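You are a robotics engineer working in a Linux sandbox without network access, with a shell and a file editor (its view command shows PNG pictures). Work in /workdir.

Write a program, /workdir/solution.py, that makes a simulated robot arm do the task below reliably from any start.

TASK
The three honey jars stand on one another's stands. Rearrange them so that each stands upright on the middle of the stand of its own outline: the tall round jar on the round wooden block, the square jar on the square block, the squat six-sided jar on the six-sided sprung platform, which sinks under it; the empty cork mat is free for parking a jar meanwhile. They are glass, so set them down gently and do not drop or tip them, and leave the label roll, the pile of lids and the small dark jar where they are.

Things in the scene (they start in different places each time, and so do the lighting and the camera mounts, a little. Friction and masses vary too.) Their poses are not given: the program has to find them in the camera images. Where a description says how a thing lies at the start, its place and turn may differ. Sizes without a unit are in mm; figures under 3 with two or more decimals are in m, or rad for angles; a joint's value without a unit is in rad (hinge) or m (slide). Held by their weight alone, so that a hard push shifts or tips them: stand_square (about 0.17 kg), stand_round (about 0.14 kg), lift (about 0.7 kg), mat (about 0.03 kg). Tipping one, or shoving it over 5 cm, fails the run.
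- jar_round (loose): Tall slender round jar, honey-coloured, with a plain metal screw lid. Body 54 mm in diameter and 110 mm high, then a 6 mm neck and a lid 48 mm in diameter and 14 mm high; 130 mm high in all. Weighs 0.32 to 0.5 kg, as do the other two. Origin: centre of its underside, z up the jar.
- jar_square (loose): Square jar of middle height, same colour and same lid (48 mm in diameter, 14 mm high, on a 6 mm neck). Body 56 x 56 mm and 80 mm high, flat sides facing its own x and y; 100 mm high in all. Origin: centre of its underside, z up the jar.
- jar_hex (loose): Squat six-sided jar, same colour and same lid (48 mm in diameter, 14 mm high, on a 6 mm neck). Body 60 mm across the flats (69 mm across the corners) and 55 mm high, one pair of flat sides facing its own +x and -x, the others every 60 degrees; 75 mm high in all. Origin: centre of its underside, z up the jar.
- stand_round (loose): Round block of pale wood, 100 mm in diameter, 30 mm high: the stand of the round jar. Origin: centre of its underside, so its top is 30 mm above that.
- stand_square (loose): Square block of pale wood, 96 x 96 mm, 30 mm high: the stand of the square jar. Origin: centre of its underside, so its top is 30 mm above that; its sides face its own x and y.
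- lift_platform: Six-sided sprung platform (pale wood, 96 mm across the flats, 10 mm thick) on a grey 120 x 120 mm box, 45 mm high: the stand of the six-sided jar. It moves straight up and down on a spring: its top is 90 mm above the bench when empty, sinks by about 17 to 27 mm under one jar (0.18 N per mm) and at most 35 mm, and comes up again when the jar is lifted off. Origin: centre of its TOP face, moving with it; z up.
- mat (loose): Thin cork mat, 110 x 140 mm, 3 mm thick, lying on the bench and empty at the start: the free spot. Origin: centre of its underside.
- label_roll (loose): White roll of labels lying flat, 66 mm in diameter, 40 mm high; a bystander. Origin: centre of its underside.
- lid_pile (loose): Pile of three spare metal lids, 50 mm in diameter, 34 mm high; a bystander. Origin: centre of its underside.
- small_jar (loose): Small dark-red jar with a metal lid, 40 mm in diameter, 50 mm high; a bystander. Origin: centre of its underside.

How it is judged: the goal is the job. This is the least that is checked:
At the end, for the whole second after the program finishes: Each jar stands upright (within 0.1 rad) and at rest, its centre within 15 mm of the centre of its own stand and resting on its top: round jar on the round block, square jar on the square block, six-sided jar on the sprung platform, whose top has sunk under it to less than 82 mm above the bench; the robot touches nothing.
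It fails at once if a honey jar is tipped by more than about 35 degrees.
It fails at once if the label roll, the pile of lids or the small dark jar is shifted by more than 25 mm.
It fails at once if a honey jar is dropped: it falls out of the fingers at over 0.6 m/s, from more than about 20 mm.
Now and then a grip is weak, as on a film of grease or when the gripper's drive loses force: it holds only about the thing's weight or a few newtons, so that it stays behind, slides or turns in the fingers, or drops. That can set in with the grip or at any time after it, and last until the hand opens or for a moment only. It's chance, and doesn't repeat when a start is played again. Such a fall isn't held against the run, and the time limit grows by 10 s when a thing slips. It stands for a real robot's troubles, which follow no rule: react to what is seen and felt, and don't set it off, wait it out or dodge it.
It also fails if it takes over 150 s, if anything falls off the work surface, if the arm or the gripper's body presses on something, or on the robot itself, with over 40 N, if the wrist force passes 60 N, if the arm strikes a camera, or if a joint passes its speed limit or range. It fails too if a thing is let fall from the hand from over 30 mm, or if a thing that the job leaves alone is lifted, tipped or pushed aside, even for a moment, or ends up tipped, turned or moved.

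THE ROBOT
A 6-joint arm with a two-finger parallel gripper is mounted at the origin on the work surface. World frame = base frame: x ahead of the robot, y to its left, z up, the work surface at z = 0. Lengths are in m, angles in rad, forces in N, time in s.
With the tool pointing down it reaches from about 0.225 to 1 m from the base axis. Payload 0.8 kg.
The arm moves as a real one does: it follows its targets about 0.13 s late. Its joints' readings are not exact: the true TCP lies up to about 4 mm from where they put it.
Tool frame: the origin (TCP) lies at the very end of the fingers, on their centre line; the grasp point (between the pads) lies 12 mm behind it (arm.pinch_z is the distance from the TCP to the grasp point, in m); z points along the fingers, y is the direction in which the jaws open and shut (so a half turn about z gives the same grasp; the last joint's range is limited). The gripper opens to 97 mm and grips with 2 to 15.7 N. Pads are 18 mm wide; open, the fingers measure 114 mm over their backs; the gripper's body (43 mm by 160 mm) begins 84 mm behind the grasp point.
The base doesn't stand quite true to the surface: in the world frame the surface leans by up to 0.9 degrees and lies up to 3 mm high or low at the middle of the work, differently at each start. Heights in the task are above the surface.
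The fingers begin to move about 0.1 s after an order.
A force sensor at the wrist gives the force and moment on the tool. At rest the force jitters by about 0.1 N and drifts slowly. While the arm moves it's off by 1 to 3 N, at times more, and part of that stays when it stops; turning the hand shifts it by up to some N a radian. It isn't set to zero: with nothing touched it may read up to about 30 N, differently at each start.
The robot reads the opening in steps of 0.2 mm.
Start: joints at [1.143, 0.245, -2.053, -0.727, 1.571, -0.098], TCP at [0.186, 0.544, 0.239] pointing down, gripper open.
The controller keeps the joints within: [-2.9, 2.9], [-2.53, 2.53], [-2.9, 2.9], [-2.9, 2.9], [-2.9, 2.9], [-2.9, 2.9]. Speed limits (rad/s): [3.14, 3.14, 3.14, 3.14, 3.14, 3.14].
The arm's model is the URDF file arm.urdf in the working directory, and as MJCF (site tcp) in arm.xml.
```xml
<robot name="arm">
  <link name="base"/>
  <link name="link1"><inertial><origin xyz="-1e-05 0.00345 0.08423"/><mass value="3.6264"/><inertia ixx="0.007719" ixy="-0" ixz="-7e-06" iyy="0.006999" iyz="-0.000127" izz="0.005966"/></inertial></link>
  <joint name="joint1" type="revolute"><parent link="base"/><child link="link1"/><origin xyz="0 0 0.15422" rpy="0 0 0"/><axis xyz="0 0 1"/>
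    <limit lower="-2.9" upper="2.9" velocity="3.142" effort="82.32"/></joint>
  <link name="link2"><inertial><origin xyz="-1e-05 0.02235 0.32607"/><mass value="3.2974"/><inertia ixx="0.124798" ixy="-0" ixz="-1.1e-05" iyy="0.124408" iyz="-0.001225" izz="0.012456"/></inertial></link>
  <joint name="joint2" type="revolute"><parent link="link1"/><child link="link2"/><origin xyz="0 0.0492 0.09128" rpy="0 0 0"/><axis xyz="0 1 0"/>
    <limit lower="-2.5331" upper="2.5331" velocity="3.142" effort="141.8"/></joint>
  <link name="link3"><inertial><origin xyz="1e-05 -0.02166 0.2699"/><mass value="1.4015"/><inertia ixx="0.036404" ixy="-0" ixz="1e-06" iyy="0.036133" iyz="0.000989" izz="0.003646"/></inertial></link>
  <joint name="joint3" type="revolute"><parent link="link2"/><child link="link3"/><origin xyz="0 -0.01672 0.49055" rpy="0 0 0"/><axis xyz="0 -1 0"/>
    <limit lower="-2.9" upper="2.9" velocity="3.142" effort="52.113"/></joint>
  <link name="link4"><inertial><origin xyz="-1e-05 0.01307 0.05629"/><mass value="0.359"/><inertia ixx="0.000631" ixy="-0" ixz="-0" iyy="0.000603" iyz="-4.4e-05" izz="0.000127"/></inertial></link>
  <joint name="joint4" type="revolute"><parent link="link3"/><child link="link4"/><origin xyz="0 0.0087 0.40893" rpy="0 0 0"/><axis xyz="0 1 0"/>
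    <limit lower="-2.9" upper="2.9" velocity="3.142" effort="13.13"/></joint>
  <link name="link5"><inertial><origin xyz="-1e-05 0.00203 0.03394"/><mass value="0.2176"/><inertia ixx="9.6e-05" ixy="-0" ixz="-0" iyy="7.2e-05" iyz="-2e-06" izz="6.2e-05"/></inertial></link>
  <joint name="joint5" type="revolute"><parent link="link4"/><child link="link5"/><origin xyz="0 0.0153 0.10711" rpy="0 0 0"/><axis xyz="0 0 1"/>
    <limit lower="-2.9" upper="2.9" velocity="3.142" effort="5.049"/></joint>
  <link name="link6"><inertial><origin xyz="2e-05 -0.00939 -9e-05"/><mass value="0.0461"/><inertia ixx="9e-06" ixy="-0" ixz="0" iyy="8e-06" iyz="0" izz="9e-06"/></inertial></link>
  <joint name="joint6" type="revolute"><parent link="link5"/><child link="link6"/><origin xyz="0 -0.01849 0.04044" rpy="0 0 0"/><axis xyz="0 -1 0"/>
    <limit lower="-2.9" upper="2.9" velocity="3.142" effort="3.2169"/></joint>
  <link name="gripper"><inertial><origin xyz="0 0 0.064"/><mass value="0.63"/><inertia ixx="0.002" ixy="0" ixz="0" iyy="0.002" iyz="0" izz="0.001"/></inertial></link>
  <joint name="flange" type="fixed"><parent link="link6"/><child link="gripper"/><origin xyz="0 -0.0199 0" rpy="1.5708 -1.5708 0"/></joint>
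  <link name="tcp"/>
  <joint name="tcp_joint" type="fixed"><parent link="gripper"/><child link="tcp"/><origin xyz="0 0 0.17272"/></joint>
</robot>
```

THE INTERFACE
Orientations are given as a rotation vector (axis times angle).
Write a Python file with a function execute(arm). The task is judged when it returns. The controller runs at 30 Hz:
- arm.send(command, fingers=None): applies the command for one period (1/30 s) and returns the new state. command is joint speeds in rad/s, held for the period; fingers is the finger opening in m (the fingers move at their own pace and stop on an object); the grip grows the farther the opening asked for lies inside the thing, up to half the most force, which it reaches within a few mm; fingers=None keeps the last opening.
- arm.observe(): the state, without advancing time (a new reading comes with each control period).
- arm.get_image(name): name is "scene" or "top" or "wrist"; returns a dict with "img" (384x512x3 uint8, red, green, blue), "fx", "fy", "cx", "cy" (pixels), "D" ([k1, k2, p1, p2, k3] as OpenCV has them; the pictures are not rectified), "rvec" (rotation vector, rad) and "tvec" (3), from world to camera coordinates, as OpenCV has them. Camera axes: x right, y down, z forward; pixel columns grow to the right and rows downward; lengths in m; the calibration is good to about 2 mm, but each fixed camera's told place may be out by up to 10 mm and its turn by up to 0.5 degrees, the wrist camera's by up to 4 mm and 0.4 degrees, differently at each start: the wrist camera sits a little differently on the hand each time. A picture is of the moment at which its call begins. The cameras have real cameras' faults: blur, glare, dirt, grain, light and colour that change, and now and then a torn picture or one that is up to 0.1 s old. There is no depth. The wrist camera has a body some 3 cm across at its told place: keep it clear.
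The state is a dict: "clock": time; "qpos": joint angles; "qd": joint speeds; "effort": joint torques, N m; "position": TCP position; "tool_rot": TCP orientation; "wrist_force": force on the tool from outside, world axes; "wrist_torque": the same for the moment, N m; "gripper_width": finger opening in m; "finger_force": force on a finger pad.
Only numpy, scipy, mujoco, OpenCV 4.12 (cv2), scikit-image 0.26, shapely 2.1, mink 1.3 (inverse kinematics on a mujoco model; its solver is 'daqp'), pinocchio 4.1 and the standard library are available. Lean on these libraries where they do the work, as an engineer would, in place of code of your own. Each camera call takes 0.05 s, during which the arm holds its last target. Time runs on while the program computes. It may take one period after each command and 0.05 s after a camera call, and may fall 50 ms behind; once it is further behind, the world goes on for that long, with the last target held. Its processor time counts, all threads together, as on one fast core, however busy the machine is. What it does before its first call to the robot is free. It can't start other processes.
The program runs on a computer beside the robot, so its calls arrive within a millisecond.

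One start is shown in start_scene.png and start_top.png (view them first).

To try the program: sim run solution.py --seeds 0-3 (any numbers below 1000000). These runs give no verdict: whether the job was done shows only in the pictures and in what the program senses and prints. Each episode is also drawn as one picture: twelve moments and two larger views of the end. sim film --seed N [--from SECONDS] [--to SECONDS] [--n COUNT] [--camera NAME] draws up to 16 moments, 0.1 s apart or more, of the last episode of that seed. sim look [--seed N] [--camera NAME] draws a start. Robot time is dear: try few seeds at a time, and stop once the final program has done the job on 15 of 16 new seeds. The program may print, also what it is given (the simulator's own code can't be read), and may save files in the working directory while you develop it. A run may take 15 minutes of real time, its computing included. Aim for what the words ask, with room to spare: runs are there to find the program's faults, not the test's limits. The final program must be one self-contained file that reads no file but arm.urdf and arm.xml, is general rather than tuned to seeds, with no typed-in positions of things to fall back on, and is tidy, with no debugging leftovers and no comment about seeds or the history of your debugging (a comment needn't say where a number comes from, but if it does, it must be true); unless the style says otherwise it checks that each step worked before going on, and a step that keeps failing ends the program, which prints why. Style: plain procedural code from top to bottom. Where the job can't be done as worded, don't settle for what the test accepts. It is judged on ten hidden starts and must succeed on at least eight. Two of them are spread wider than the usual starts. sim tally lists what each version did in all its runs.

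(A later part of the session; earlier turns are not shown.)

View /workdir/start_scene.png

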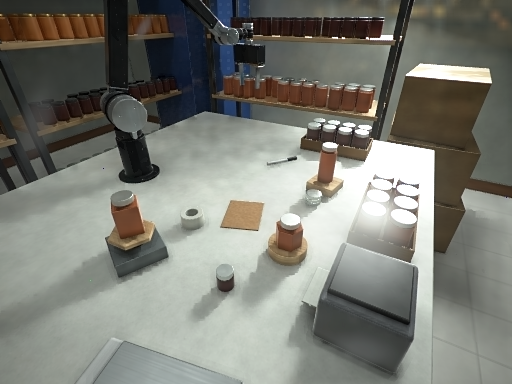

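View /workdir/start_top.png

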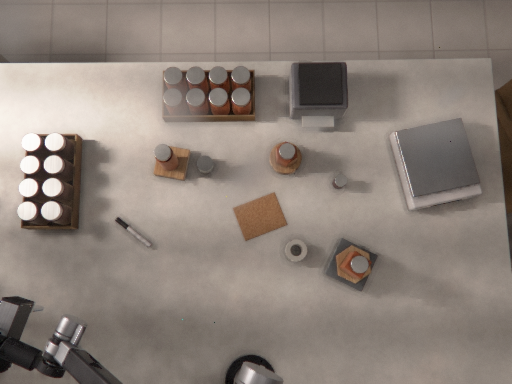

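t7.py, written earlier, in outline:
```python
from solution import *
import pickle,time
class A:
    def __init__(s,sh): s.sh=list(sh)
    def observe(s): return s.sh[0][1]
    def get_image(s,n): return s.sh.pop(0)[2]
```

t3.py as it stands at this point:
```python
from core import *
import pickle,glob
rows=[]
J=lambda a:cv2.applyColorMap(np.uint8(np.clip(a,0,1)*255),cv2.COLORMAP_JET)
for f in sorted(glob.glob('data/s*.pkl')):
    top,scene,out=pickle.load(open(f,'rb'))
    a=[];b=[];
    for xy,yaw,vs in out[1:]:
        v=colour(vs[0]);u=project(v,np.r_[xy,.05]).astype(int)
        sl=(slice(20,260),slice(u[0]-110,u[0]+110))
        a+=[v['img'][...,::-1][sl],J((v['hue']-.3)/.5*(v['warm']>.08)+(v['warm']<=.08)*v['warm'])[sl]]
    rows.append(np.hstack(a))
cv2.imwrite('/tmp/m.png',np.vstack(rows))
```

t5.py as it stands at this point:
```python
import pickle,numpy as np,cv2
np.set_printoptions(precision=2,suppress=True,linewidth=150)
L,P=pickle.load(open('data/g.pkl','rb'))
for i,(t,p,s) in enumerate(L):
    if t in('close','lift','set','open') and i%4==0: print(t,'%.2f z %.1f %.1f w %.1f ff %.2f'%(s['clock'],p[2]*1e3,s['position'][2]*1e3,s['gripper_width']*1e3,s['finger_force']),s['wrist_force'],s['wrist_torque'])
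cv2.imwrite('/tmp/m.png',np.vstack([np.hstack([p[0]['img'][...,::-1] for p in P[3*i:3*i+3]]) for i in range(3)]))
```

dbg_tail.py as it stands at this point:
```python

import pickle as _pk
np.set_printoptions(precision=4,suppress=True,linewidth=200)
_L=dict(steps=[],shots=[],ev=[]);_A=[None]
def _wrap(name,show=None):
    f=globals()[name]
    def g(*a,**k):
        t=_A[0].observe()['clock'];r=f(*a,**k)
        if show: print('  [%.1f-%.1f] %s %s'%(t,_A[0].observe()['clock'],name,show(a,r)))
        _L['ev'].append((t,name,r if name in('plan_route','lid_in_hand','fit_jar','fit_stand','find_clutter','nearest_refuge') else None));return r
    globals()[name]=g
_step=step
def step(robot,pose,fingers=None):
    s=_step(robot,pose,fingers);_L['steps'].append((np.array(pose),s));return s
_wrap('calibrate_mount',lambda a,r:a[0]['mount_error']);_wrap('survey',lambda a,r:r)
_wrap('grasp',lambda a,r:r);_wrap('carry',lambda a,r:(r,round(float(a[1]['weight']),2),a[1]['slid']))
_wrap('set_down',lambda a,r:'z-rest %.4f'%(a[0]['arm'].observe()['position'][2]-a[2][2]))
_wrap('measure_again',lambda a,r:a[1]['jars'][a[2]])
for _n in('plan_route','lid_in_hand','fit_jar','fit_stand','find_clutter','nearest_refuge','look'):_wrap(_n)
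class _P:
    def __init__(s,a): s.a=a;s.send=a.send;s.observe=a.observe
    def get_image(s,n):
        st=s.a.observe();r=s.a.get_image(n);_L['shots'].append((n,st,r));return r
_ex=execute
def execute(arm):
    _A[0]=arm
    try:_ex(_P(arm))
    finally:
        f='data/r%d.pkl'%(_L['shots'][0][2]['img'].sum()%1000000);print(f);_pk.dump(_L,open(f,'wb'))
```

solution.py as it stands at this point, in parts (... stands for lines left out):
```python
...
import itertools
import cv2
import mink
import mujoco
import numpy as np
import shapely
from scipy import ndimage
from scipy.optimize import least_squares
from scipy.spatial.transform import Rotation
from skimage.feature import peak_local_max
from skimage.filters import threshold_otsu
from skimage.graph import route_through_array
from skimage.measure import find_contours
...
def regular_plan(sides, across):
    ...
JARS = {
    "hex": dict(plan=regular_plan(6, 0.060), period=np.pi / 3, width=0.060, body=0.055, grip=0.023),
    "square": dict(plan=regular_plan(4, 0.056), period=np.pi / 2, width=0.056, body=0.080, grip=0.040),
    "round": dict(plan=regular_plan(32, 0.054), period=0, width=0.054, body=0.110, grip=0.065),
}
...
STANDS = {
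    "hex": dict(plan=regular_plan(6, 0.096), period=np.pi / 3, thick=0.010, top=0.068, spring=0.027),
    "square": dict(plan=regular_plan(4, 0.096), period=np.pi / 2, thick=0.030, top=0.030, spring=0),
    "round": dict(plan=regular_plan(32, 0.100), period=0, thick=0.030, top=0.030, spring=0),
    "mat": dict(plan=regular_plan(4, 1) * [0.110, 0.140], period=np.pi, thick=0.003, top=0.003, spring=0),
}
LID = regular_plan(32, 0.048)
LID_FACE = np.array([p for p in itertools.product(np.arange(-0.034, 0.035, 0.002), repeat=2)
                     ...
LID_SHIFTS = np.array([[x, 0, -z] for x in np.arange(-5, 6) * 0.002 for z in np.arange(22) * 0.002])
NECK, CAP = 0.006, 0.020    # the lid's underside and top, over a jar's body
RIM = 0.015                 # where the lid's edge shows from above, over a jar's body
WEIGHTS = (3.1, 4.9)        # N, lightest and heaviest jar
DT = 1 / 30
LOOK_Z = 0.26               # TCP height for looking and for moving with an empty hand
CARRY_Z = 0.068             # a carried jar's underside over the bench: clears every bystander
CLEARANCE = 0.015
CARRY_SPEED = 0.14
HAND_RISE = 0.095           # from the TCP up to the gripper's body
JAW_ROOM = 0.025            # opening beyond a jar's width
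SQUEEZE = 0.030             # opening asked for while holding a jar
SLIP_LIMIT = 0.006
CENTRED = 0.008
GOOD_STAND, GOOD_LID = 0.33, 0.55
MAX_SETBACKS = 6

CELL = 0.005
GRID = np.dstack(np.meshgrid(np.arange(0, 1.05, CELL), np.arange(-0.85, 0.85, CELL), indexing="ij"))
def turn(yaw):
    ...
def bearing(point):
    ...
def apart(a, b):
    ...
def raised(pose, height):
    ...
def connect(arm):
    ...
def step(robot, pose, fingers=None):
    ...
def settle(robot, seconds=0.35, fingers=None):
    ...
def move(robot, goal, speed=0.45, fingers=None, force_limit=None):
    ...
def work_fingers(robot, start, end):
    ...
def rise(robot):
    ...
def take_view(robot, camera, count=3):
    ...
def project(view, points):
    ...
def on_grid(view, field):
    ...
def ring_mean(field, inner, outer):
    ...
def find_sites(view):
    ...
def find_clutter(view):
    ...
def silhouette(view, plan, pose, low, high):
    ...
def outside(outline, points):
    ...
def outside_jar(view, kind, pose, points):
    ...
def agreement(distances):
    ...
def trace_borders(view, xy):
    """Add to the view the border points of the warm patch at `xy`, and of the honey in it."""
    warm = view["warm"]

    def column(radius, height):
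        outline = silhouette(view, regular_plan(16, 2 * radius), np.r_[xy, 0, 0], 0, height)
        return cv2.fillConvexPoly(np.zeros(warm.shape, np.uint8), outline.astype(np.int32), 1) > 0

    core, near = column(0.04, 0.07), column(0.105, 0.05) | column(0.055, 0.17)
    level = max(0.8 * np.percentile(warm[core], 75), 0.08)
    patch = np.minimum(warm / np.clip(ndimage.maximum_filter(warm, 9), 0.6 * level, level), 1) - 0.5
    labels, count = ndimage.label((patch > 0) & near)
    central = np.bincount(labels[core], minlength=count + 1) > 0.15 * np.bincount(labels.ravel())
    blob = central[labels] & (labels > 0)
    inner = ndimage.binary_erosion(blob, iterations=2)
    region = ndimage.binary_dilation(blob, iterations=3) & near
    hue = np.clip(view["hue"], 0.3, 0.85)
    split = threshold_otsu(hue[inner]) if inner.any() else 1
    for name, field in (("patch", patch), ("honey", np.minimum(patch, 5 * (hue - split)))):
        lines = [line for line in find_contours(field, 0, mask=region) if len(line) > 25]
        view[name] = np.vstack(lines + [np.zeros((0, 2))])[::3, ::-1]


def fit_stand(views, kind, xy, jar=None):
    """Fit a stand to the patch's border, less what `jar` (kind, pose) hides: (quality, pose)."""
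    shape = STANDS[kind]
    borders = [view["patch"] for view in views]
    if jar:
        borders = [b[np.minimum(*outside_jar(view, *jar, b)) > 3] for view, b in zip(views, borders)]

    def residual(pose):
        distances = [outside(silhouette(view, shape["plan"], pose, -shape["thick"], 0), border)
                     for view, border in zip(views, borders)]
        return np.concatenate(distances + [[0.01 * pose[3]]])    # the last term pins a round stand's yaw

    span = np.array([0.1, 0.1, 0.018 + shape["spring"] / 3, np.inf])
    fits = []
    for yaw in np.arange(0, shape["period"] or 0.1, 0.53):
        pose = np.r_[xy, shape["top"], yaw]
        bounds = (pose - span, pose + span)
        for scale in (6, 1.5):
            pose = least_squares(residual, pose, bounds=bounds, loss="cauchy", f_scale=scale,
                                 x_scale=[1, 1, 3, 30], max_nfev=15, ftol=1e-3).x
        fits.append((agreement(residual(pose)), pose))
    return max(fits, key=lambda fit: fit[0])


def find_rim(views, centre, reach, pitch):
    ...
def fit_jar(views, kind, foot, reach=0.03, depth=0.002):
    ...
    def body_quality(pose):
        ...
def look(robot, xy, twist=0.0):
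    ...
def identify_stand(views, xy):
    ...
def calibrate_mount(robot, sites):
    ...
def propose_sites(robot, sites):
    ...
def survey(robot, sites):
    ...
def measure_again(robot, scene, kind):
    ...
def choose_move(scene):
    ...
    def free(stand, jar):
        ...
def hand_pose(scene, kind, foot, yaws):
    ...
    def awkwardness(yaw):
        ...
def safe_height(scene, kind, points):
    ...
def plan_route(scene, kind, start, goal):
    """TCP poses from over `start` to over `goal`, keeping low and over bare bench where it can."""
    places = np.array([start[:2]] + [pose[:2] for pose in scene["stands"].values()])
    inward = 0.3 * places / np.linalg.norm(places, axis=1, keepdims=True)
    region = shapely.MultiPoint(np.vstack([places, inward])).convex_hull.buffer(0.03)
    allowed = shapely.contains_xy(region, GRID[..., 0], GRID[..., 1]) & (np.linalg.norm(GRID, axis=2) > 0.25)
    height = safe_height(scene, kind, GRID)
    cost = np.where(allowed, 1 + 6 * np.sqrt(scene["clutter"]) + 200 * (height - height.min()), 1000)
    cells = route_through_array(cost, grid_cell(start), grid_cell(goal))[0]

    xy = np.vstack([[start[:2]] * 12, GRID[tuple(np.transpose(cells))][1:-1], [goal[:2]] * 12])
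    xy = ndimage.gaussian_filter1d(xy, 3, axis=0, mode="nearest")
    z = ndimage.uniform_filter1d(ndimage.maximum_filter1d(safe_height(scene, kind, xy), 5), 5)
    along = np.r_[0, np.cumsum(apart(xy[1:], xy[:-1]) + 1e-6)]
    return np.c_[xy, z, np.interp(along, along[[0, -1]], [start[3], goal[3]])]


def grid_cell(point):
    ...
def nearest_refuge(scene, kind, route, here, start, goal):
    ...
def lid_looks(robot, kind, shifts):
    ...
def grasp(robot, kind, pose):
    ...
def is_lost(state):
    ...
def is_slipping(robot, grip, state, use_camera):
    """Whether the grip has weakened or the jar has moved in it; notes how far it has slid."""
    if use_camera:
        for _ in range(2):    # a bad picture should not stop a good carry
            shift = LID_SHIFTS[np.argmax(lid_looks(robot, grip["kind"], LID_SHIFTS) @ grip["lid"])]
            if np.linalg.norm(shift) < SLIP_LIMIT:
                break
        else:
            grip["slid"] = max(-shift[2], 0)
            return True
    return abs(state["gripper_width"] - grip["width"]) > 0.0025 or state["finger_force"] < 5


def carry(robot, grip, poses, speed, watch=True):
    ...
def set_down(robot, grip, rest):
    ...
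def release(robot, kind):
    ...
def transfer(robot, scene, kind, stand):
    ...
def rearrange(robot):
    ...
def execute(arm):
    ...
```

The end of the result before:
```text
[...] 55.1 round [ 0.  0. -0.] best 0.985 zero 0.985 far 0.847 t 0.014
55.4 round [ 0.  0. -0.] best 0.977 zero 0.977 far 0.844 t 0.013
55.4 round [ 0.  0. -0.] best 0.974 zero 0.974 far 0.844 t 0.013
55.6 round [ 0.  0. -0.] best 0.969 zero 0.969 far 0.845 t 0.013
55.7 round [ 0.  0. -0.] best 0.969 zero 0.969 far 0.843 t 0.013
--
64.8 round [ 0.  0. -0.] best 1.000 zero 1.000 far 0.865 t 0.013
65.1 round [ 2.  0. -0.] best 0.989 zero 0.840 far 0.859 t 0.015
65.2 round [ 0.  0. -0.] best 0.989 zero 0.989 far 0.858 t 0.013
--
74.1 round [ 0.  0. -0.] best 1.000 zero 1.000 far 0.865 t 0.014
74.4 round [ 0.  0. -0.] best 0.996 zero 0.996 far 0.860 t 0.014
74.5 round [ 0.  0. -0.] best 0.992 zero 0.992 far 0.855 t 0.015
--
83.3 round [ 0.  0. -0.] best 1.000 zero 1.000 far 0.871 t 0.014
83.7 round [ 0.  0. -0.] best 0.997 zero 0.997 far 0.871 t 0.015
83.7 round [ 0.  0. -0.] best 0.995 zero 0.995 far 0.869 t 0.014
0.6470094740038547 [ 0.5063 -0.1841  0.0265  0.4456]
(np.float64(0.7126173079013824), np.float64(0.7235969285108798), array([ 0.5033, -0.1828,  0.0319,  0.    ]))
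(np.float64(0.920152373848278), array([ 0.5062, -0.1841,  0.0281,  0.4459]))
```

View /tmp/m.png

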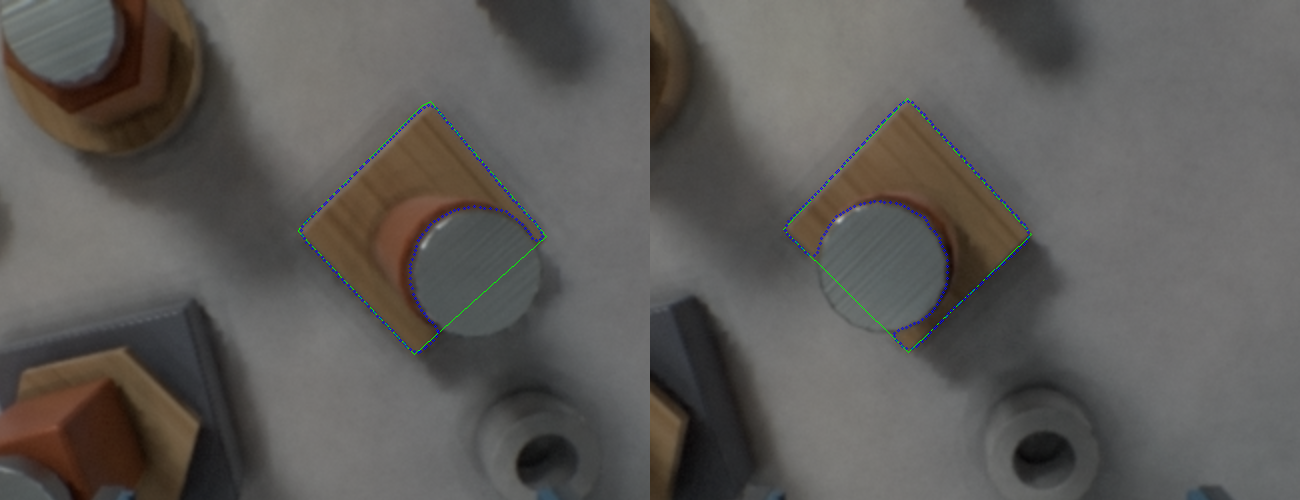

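```bash
cd /workdir; cat > t8.py <<'E'
from t7 import *
import glob
rng=np.random.default_rng(0)
cases=[]
for f in sorted(glob.glob('data/s*.pkl')):
    top,scene,out=pickle.load(open(f,'rb'))
    for xy,yaw,vs in out[1:]:
        cases.append((xy,[take_view(dict(arm=A([(0,0,s) for s in v]),pose=np.zeros(4),mount_error=np.zeros(2)),'wrist') for v in vs]))
D=pickle.load(open(f'data/q610131.pkl','rb'));W=[s for s in D['shots'] if s[0]=='wrist' and s[1]['clock']<18][-18:]
for k,xy in enumerate(([.46,.016],[.647,-.052],[.507,-.185])):cases.append((np.array(xy),[take_view(rb(W[6*k+i:6*k+i+3],[0,0]),'wrist') for i in (0,3)]))
for xy0,views in cases:
    R=[];t=time.process_time();K=set()
    for i in range(6):
        xy=xy0+rng.uniform(-.018,.018,2)
        for v in views: trace_borders(v,xy)
        k,p=identify_stand(views,xy);K.add(k)
        if k is None: continue
        p1=p;q=[0]*3;jz=0
        if k!='mat':
            fits={j:fit_jar(views,j,p[:3]) for j in JARS};b=max(fits,key=lambda j:fits[j][0]);K.add('j'+b);q=[f[0] for f in fits.values()];jz=fits[b][2][2]
            p=fit_stand(views,k,p[:2],(b,fits[b][2]))[1]
        R.append(np.r_[p1[:3],p[:3],jz])
    print(K,(np.ptp(R,axis=0)*1e3).round(1),'z %.1f jz %.1f'%tuple(np.mean(R,0)[-2:]*1e3),np.round(q,2),'%.2f'%((time.process_time()-t)/6))
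E
python t8.py
python - <<'E'
s=open('/workdir/solution.py').read()
s=s.replace("max_nfev=15, ftol=1e-3","max_nfev=40, ftol=1e-5")
open('/workdir/solution.py','w').write(s)
E
echo; python t8.py
```

```text
{'round', 'jhex'} [0.2 0.1 2.5 0.1 0.2 2.8 1.9] z 31.5 jz 34.3 [0.8  0.7  0.53] 0.28
{None, 'jsquare', 'hex'} [0.  0.  0.3 0.  0.  0.3 0.1] z 69.2 jz 67.1 [0.54 0.77 0.45] 0.28
{'jround', 'square'} [0.1 0.  0.4 0.1 0.  0.4 0.2] z 28.8 jz 27.2 [0.52 0.47 0.62] 0.27
{'mat'} [0.  0.  0.1 0.  0.  0.1 0. ] z -3.6 jz 0.0 [0 0 0] 0.16
{'jsquare', 'hex'} [0.1 0.1 1.2 0.1 0.1 1.2 1.8] z 71.5 jz 72.5 [0.53 0.75 0.51] 0.29
{'round', 'jhex'} [0.5 0.3 2.4 0.1 0.4 2.7 0.5] z 32.6 jz 34.5 [0.84 0.72 0.56] 0.27
{'mat'} [0. 0. 0. 0. 0. 0. 0.] z 5.3 jz 0.0 [0 0 0] 0.15
{'jround', 'square'} [0.1 0.  0.9 0.2 0.  0.9 1.5] z 28.8 jz 30.1 [0.46 0.49 0.7 ] 0.29
{'mat'} [0.  0.1 0.9 0.  0.1 0.9 0. ] z 4.0 jz 0.0 [0 0 0] 0.17
{'jround', 'square'} [0.1 0.6 3.9 0.1 0.5 4.1 0.4] z 31.5 jz 30.4 [0.38 0.42 0.67] 0.27
{'jsquare', 'hex'} [0.1 0.1 2.1 0.2 0.2 2.6 0.3] z 76.1 jz 72.5 [0.53 0.75 0.46] 0.30
{'round', 'jhex'} [0.  0.  0.3 0.  0.  0.4 0.3] z 29.3 jz 29.5 [0.8  0.65 0.42] 0.26
{'mat'} [0.  0.1 0.5 0.  0.1 0.5 0. ] z -5.5 jz 0.0 [0 0 0] 0.19
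{'jround', 'square'} [0.1 1.9 5.5 0.1 1.7 4.7 4.4] z 31.7 jz 24.1 [0.45 0.58 0.71] 0.30
{'round', 'jhex'} [0.5 1.1 8.7 0.5 1.2 9.  0.8] z 27.1 jz 25.7 [0.85 0.75 0.59] 0.31
{'jsquare', 'hex'} [0.1 0.1 1.9 0.1 0.1 0.6 1.4] z 62.6 jz 59.8 [0.59 0.77 0.58] 0.30
{'jround', 'square'} [0.1 0.2 2.  0.1 0.2 2.4 0.4] z 33.9 jz 32.2 [0.49 0.54 0.74] 0.30
{'mat'} [0.1 0.  1.9 0.1 0.  1.9 0. ] z -0.3 jz 0.0 [0 0 0] 0.16
{'jsquare', 'hex'} [0.1 0.2 1.2 0.1 0.2 1.1 0.5] z 65.3 jz 62.3 [0.63 0.82 0.56] 0.31
{'round', 'jhex'} [0.7 0.6 8.1 0.8 0.8 9.  1.1] z 23.5 jz 25.0 [0.86 0.71 0.56] 0.31
{'jsquare', 'hex'} [0.1 0.1 1.2 0.2 0.2 1.7 2.6] z 71.5 jz 65.2 [0.63 0.82 0.61] 0.32
{'round', 'jhex'} [0.2 0.1 1.6 0.2 0.1 1.7 0.5] z 24.4 jz 24.7 [0.82 0.77 0.56] 0.30
{'jround', 'square'} [0.1 0.1 0.6 0.1 0.1 0.6 0.7] z 28.4 jz 32.1 [0.44 0.49 0.71] 0.28

{'jhex', 'round'} [0.2 0.1 2.4 0.1 0.2 2.8 1.8] z 31.5 jz 34.4 [0.8  0.7  0.53] 0.44
{None, 'jsquare', 'hex'} [0.  0.  0.3 0.  0.  0.3 0.5] z 69.2 jz 67.2 [0.54 0.77 0.45] 0.44
{'square', 'jround'} [0.1 0.  0.4 0.1 0.  0.4 0.2] z 28.8 jz 27.2 [0.52 0.47 0.62] 0.36
{'mat'} [0.  0.  0.1 0.  0.  0.1 0. ] z -3.6 jz 0.0 [0 0 0] 0.25
{'jsquare', 'hex'} [0.1 0.1 1.2 0.1 0.1 1.  0.5] z 71.6 jz 72.0 [0.53 0.75 0.51] 0.44
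{'jhex', 'round'} [0.4 0.3 2.4 0.2 0.4 2.7 0.4] z 32.7 jz 34.5 [0.84 0.72 0.56] 0.59
{'mat'} [0. 0. 0. 0. 0. 0. 0.] z 5.3 jz 0.0 [0 0 0] 0.21
{'square', 'jround'} [0.1 0.  0.9 0.2 0.  0.9 1.1] z 28.8 jz 30.1 [0.46 0.49 0.7 ] 0.37
{'mat'} [0.  0.1 0.9 0.  0.1 0.9 0. ] z 4.0 jz 0.0 [0 0 0] 0.24
{'square', 'jround'} [0.1 0.6 3.9 0.1 0.5 4.1 0.6] z 31.5 jz 30.4 [0.38 0.42 0.67] 0.38
{'jsquare', 'hex'} [0.1 0.1 2.1 0.2 0.2 2.6 0.9] z 76.1 jz 72.6 [0.53 0.75 0.46] 0.46
{'jhex', 'round'} [0.  0.  0.3 0.  0.  0.4 0.3] z 29.3 jz 29.5 [0.8  0.65 0.42] 0.40
{'mat'} [0.  0.1 0.5 0.  0.1 0.5 0. ] z -5.5 jz 0.0 [0 0 0] 0.25
{'square', 'jround'} [0.1 1.8 5.5 0.1 1.7 4.7 4.4] z 31.7 jz 24.1 [0.45 0.58 0.71] 0.36
{'jhex', 'round'} [0.5 1.1 8.7 0.5 1.2 8.9 0.8] z 27.1 jz 25.7 [0.85 0.75 0.59] 0.46
{'jsquare', 'hex'} [0.1 0.1 1.9 0.1 0.1 0.6 1.4] z 62.6 jz 59.8 [0.59 0.77 0.58] 0.45
{'square', 'jround'} [0.1 0.2 2.1 0.1 0.2 2.4 0.4] z 33.9 jz 32.2 [0.49 0.54 0.74] 0.38
{'mat'} [0.1 0.  1.9 0.1 0.  1.9 0. ] z -0.3 jz 0.0 [0 0 0] 0.23
{'jsquare', 'hex'} [0.1 0.2 1.1 0.1 0.2 1.1 0.5] z 65.3 jz 62.3 [0.63 0.82 0.56] 0.44
{'jhex', 'round'} [0.7 0.6 8.1 0.7 0.8 9.  1.1] z 23.5 jz 24.9 [0.86 0.71 0.56] 0.48
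{'jsquare', 'hex'} [0.2 0.2 1.3 0.2 0.2 1.6 2.6] z 71.5 jz 65.3 [0.63 0.82 0.61] 0.48
{'jhex', 'round'} [0.2 0.1 1.5 0.2 0.1 1.5 0.5] z 24.4 jz 24.6 [0.82 0.77 0.56] 0.45
{'square', 'jround'} [0.1 0.1 0.6 0.1 0.1 0.6 0.7] z 28.4 jz 32.1 [0.44 0.49 0.71] 0.35
```

```bash
cd /workdir; sed -i 's/max_nfev=40, ftol=1e-5/max_nfev=20, ftol=1e-4/' solution.py; sed '/^for xy0/,$d' t8.py > t9.py; cat >> t9.py <<'E'
rows=[]
for c in (1,13,14,19):
    xy0,views=cases[c];R=[]
    for i in range(12):
        xy=xy0+rng.uniform(-.018,.018,2)
        for v in views: trace_borders(v,xy)
        k,p=identify_stand(views,xy);R.append((p[2] if k else -1,k,p,[v['patch'] for v in views]))
    R.sort(key=lambda r:r[0]);row=[];print([round(r[0],3) for r in R])
    for z,k,p,B in (R[0],R[-1]):
        for v,b in zip(views,B):
            im=cv2.resize(cv2.cvtColor(np.uint8(np.clip(v['warm']*500+20,0,255)),8),None,fx=2,fy=2)
            if k:cv2.polylines(im,[np.int32(silhouette(v,STANDS[k]['plan'],p,-STANDS[k]['thick'],0)*2+1)],True,(0,255,0))
            for u in b: cv2.circle(im,(int(u[0]*2+1),int(u[1]*2+1)),1,(0,0,255))
            u=int(project(v,np.r_[xy0,.05])[0]*2);row.append(im[40:440,u-220:u+220])
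    rows.append(np.hstack(row))
cv2.imwrite('/tmp/m.png',np.vstack(rows))
E
python t9.py
```

View /tmp/m.png

```text
[-1, -1, np.float64(0.069), np.float64(0.069), np.float64(0.069), np.float64(0.069), np.float64(0.069), np.float64(0.069), np.float64(0.069), np.float64(0.069), np.float64(0.069), np.float64(0.069)]
[np.float64(0.027), np.float64(0.028), np.float64(0.029), np.float64(0.029), np.float64(0.029), np.float64(0.03), np.float64(0.03), np.float64(0.03), np.float64(0.031), np.float64(0.031), np.float64(0.032), np.float64(0.032)]
[np.float64(0.02), np.float64(0.021), np.float64(0.024), np.float64(0.024), np.float64(0.024), np.float64(0.025), np.float64(0.027), np.float64(0.028), np.float64(0.028), np.float64(0.029), np.float64(0.03), np.float64(0.03)]
[np.float64(0.018), np.float64(0.018), np.float64(0.019), np.float64(0.023), np.float64(0.023), np.float64(0.024), np.float64(0.025), np.float64(0.025), np.float64(0.026), np.float64(0.026), np.float64(0.026), np.float64(0.026)]
```

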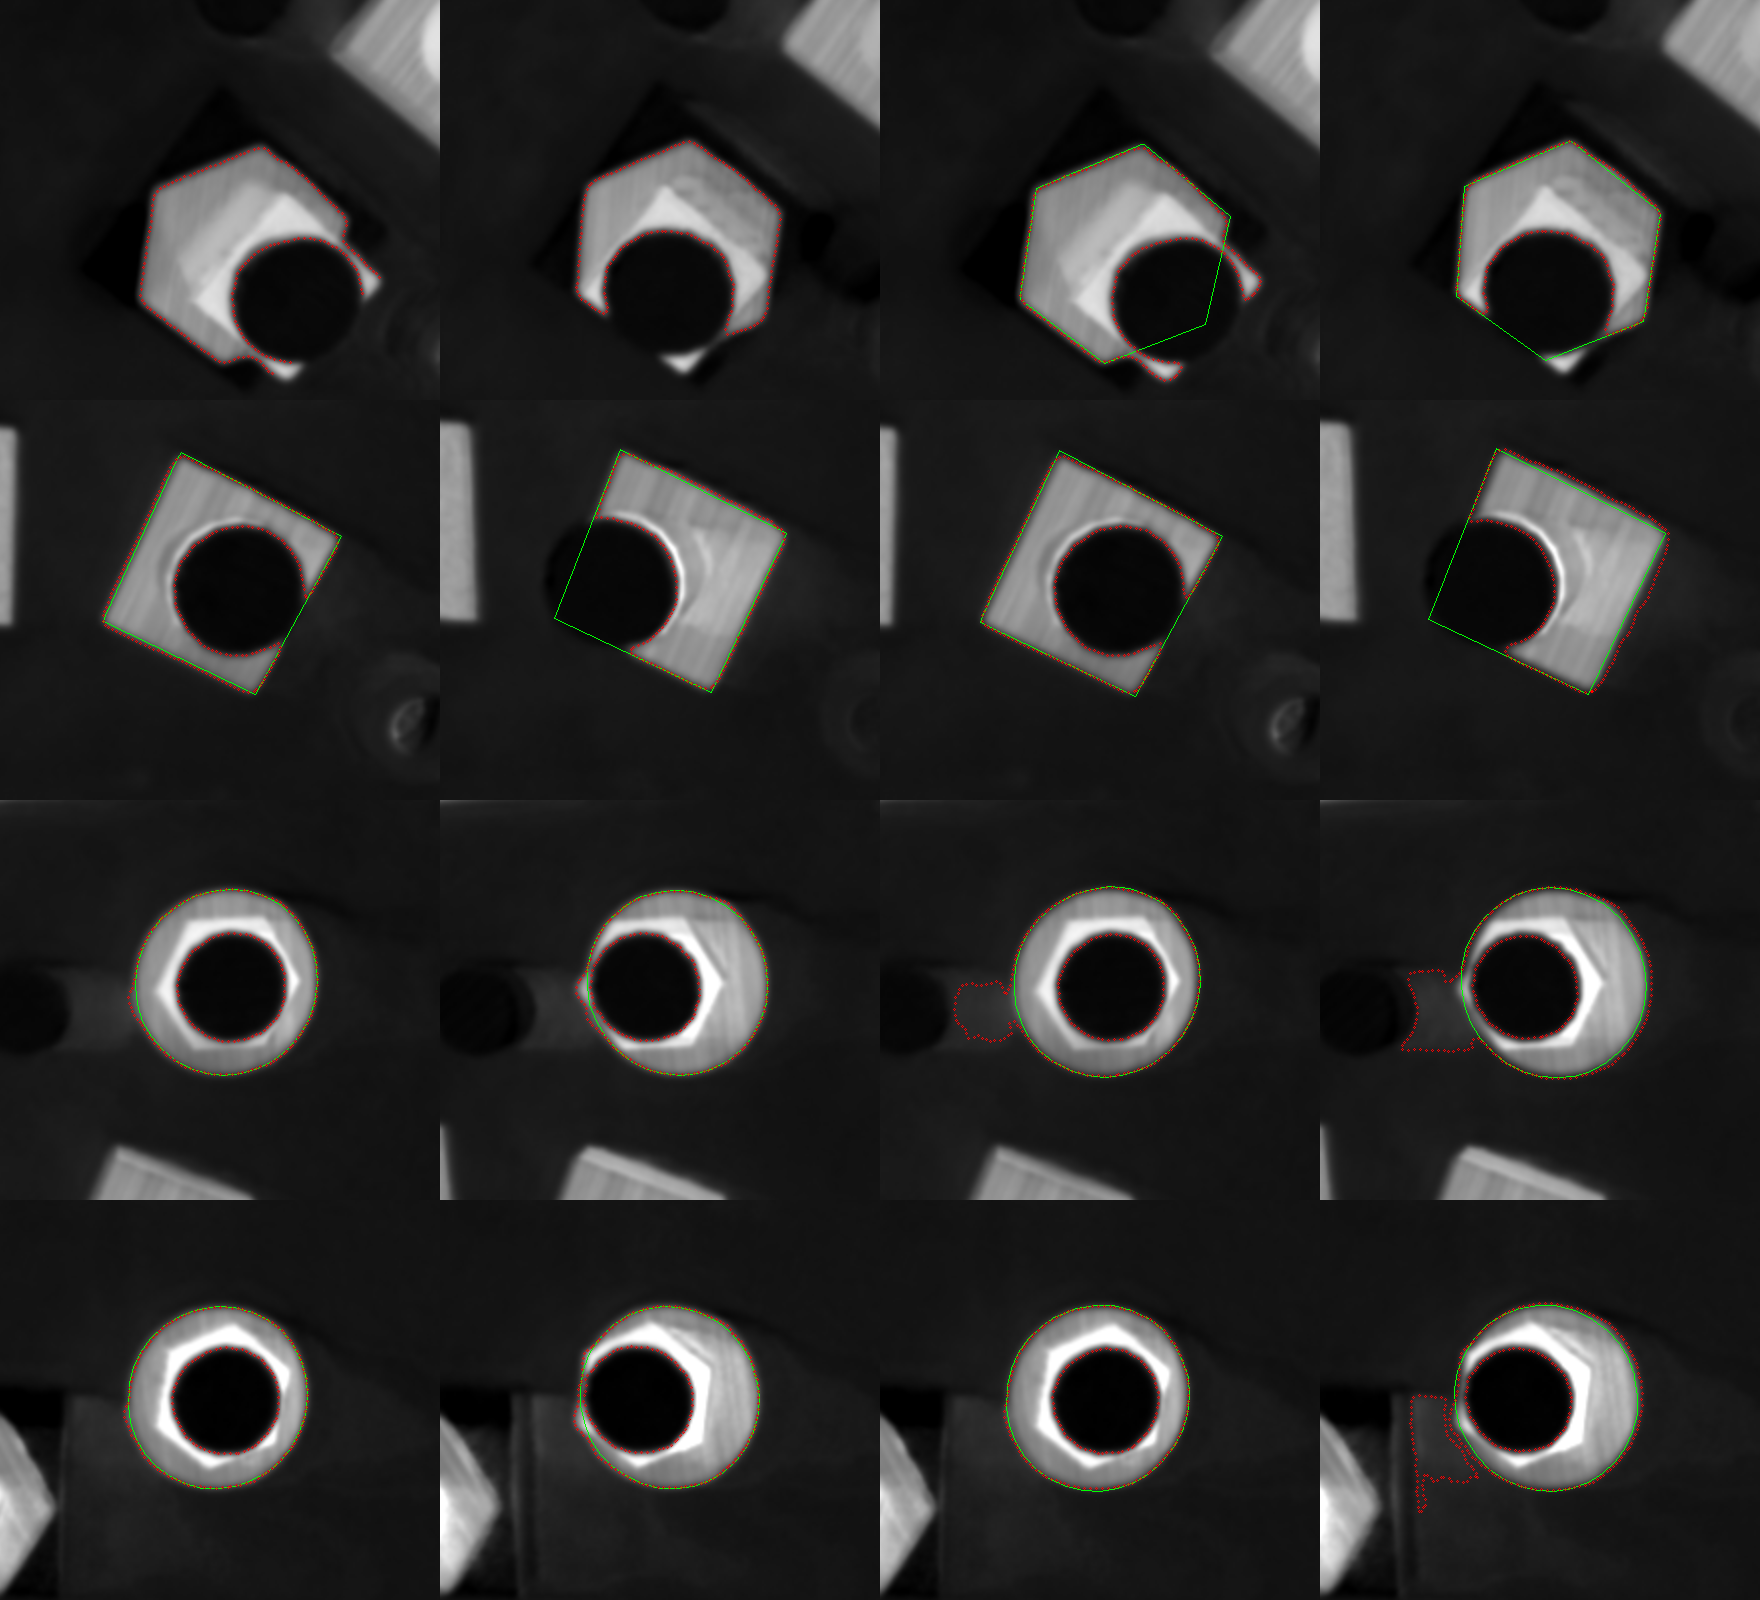

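```bash
cd /workdir; python - <<'E'
s=open('solution.py').read()
s=s.replace('''    level = max(0.8 * np.percentile(warm[core], 75), 0.08)
''','''    sample = warm[column(0.06, 0.07)].clip(0, 0.3)
    level = max(np.median(sample[sample >= threshold_otsu(sample)]), 0.08)
''')
s=s.replace("for scale in (6, 1.5):","for scale in (20, 5, 1.5):").replace('or 0.1, 0.53)','or 0.1, 0.4)')
s=s.replace('''            shift = LID_SHIFTS[np.argmax(lid_looks(robot, grip["kind"], LID_SHIFTS) @ grip["lid"])]
            if np.linalg.norm(shift) < SLIP_LIMIT:
                break
        else:
            grip["slid"] = max(-shift[2], 0)
''','''            match = lid_looks(robot, grip["kind"], LID_SHIFTS) @ grip["lid"]
            if match.max() < match[np.linalg.norm(LID_SHIFTS, axis=1) < SLIP_LIMIT].max() + 0.05:
                break
        else:
            grip["slid"] = -LID_SHIFTS[match.argmax(), 2]
''').replace("SLIP_LIMIT = 0.006","SLIP_LIMIT = 0.003").replace("1 + 6 * np.sqrt","1 + 12 * np.sqrt")
open('solution.py','w').write(s)
s=open('dbg_tail.py').read()
s=s.replace("lid_in_hand","lid_none").replace("'plan_route','lid_none','fit_jar','fit_stand','find_clutter','nearest_refuge','look'","'plan_route','fit_jar','fit_stand','find_clutter','nearest_refuge','look'")
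s=s.replace("_wrap('grasp',lambda a,r:r)","_wrap('grasp',lambda a,r:r and (r['width'],round(float(r['tare']),2)))")
s=s.replace("_pk.dump(_L,open(f,'wb'))","\n        for x in _L['shots']: x[2]['img']=cv2.imencode('.jpg',x[2]['img'],[1,97,cv2.IMWRITE_JPEG_SAMPLING_FACTOR,cv2.IMWRITE_JPEG_SAMPLING_FACTOR_444])[1]\n        _pk.dump(_L,open(f,'wb'))").replace("print(f);\n","print(f)\n")
open('dbg_tail.py','w').write(s)
E
python t8.py; rm data/r*.pkl; cat solution.py dbg_tail.py > dbg.py; sim run dbg.py --seeds 0-1
```

```text
{'jhex', 'round'} [0.  0.  0.  0.  0.  0.1 0. ] z 27.9 jz 33.0 [0.8  0.71 0.54] 0.45
{'jsquare', 'hex'} [0.  0.  0.1 0.  0.  0.  0.1] z 68.4 jz 67.1 [0.54 0.77 0.51] 0.54
{'jround', 'square'} [0.  0.  0.  0.  0.  0.  0.4] z 26.1 jz 25.8 [0.52 0.47 0.62] 0.46
{'mat'} [0.  0.  0.1 0.  0.  0.1 0. ] z -5.7 jz 0.0 [0 0 0] 0.27
{'jsquare', 'hex'} [0.  0.1 0.2 0.  0.  0.4 1.1] z 70.9 jz 72.0 [0.53 0.75 0.52] 0.47
{'jhex', 'round'} [0.  0.  0.2 0.  0.  0.2 0.2] z 25.5 jz 29.5 [0.82 0.78 0.62] 0.48
{'mat'} [0.  0.  0.1 0.  0.  0.1 0. ] z 3.0 jz 0.0 [0 0 0] 0.29
{'jround', 'square'} [0.  0.  0.1 0.  0.  0.1 0.3] z 27.6 jz 29.9 [0.46 0.49 0.7 ] 0.45
{'mat'} [0.  0.  0.1 0.  0.  0.1 0. ] z 1.5 jz 0.0 [0 0 0] 0.29
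{'jround', 'square'} [0.  0.1 0.1 0.  0.  0.1 0.3] z 28.8 jz 29.9 [0.37 0.42 0.67] 0.46
{'jsquare', 'hex'} [0.  0.  0.1 0.  0.  0.1 0.4] z 73.5 jz 72.7 [0.51 0.75 0.46] 0.54
{'jhex', 'round'} [0.  0.  0.2 0.  0.  0.1 0.2] z 26.4 jz 31.5 [0.81 0.67 0.43] 0.43
{'mat'} [0.  0.1 0.3 0.  0.1 0.3 0. ] z -7.5 jz 0.0 [0 0 0] 0.28
{'jround', 'square'} [0.1 0.1 0.2 0.1 0.1 0.2 0.5] z 25.0 jz 22.6 [0.45 0.5  0.73] 0.43
{'jhex', 'round'} [0.  0.  0.3 0.  0.  0.3 0.3] z 20.8 jz 24.9 [0.85 0.77 0.6 ] 0.63
{'jsquare', 'hex'} [0.1 0.1 0.6 0.  0.  0.1 1. ] z 62.2 jz 59.5 [0.58 0.77 0.58] 0.52
{'jround', 'square'} [0.  0.  0.1 0.  0.  0.1 0.1] z 31.6 jz 32.0 [0.48 0.54 0.74] 0.43
{'mat'} [0.  0.  0.1 0.  0.  0.1 0. ] z -1.9 jz 0.0 [0 0 0] 0.27
{'jsquare', 'hex'} [0.  0.  0.2 0.  0.  0.2 0.2] z 65.2 jz 62.1 [0.63 0.82 0.56] 0.52
{'jhex', 'round'} [0.  0.1 0.3 0.  0.  0.2 0.3] z 18.4 jz 23.2 [0.86 0.79 0.62] 0.53
{'jsquare', 'hex'} [0.  0.  0.1 0.  0.  0.1 0.1] z 69.8 jz 63.8 [0.62 0.82 0.62] 0.56
{'jhex', 'round'} [0.  0.  0.1 0.  0.  0.1 0.4] z 21.2 jz 24.5 [0.82 0.77 0.57] 0.49
{'jround', 'square'} [0.  0.  0.  0.  0.  0.1 0. ] z 25.4 jz 29.9 [0.44 0.48 0.71] 0.46
seed 0: ran (76.79 s, 3.46 s of it while the program computed)
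  peaks (forces smoothed over 0.04 s; joint_speed as a share of its limit): {'wrist_N': 11.91, 'joint_speed': 0.65}
  printed:
      [0.1-8.2] calibrate_mount [-0.0032 -0.0014]
      [8.2-18.7] survey ({'round': array([0.5552, 0.1533, 0.029 , 0.0024]), 'mat': array([ 0.4311,  0.0064,  0.0028, -0.4177]), 'square': array([ 0.5544, -0.0974,  0.0332, -0.4877]), 'hex': array([ 0.4143, -0.233 ,  0.0706,  0.2271])}, {'hex': array([0.5572, 0.1544, 0.0335, 0.44  ]), 'round': array([ 0.5492, -0.1052,  0.0297,  0.    ]), 'square': array([ 0.4156, -0.2317,  0.0712,  0.84  ])})
      [18.7-23.5] grasp (0.060088, -8.98)
      [23.5-24.4] carry (True, 3.1, 0.0)
      [24.8-26.9] carry (True, 4.74, 0.0)
      [26.9-29.5] set_down z-rest 0.0033
      [30.3-33.6] measure_again [0.4321 0.0071 0.0078 0.56  ]
    the hex jar stands 1.2 mm from the middle of the mat stand
      [33.6-37.1] grasp (0.053824, -8.82)
      [37.1-38.0] carry (True, 3.1, 0.0)
      [38.4-41.1] carry (True, 3.99, 0.0)
      [41.1-43.3] set_down z-rest 0.0037
      [44.1-46.9] measure_again [0.5565 0.1533 0.0333 0.    ]
    the round jar stands 1.1 mm from the middle of the round stand
      [46.9-50.8] grasp (0.056144, -8.91)
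      [50.8-51.7] carry (True, 3.1, 0.0)
      [52.1-54.5] carry (True, 4.03, 0.0)
      [54.5-57.0] set_down z-rest 0.0003
      [57.7-60.7] measure_again [ 0.5561 -0.0978  0.0332  1.36  ]
    the square jar stands 2.0 mm from the middle of the square stand
      [60.7-64.9] grasp (0.060088, -9.08)
      [64.9-66.1] carry (True, 3.1, 0.0)
      [66.5-69.3] carry (True, 4.6, 0.0)
      [69.3-71.6] set_down z-rest 0.0011
      [72.4-75.3] measure_again [ 0.4146 -0.2327  0.0673  0.    ]
    the hex jar stands 0.4 mm from the middle of the hex stand
    done: every jar is on its own stand
    data/r828557.pkl
seed 1: ran (78.91 s, 3.34 s of it while the program computed)
  peaks (forces smoothed over 0.04 s; joint_speed as a share of its limit): {'wrist_N': 9.59, 'joint_speed': 0.64}
  printed:
      [0.1-8.2] calibrate_mount [-0.0031  0.0016]
      [8.2-19.0] survey ({'mat': array([ 0.6658,  0.2167, -0.0042, -0.5268]), 'hex': array([0.4595, 0.0163, 0.0701, 0.9556]), 'round': array([ 0.6474, -0.0516,  0.0214, -0.02  ]), 'square': array([ 0.5062, -0.1842,  0.0254,  0.4465])}, {'square': array([0.4684, 0.0229, 0.0643, 1.54  ]), 'hex': array([ 0.6454, -0.0573,  0.0246,  0.04  ]), 'round': array([ 0.5033, -0.1826,  0.03  ,  0.    ])})
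      [19.0-23.2] grasp (0.060088, -2.3)
      [23.2-24.1] carry (True, 3.1, 0.0)
      [24.4-27.4] carry (True, 4.03, 0.0)
      [27.4-30.2] set_down z-rest 0.0023
      [31.0-34.4] measure_again [0.6668 0.218  0.0001 0.88  ]
    the hex jar stands 1.9 mm from the middle of the mat stand
      [34.4-38.6] grasp (0.053824, -2.22)
      [38.6-39.3] carry (True, 3.1, 0.0)
      [39.7-41.9] carry (True, 3.61, 0.0)
      [41.9-43.7] set_down z-rest 0.0069
      [44.5-47.3] measure_again [ 0.6494 -0.0513  0.0314  0.    ]
    the round jar stands 2.2 mm from the middle of the round stand
      [47.3-50.7] grasp (0.056144, -2.1)
      [50.7-51.7] carry (True, 3.1, 0.0)
      [52.1-54.7] carry (True, 4.81, 0.0)
      [54.7-56.8] set_down z-rest 0.0042
      [57.6-60.6] measure_again [ 0.5079 -0.1842  0.0294  1.22  ]
    the square jar stands 1.9 mm from the middle of the square stand
      [60.6-65.9] grasp (0.06032, -2.06)
      [65.9-67.2] carry (True, 3.1, 0.0)
      [67.6-71.5] carry (True, 4.28, 0.0)
      [71.5-73.8] set_down z-rest 0.0007
      [74.6-77.4] measure_again [0.4592 0.0169 0.0684 0.54  ]
    the hex jar stands 0.7 mm from the middle of the hex stand
    done: every jar is on its own stand
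    data/r610131.pkl
seed 0 drawn, picture: /workdir/pics/film_11_0.png
seed 1 drawn, picture: /workdir/pics/film_11_1.png
2 run
```

View /workdir/pics/film_11_1.png

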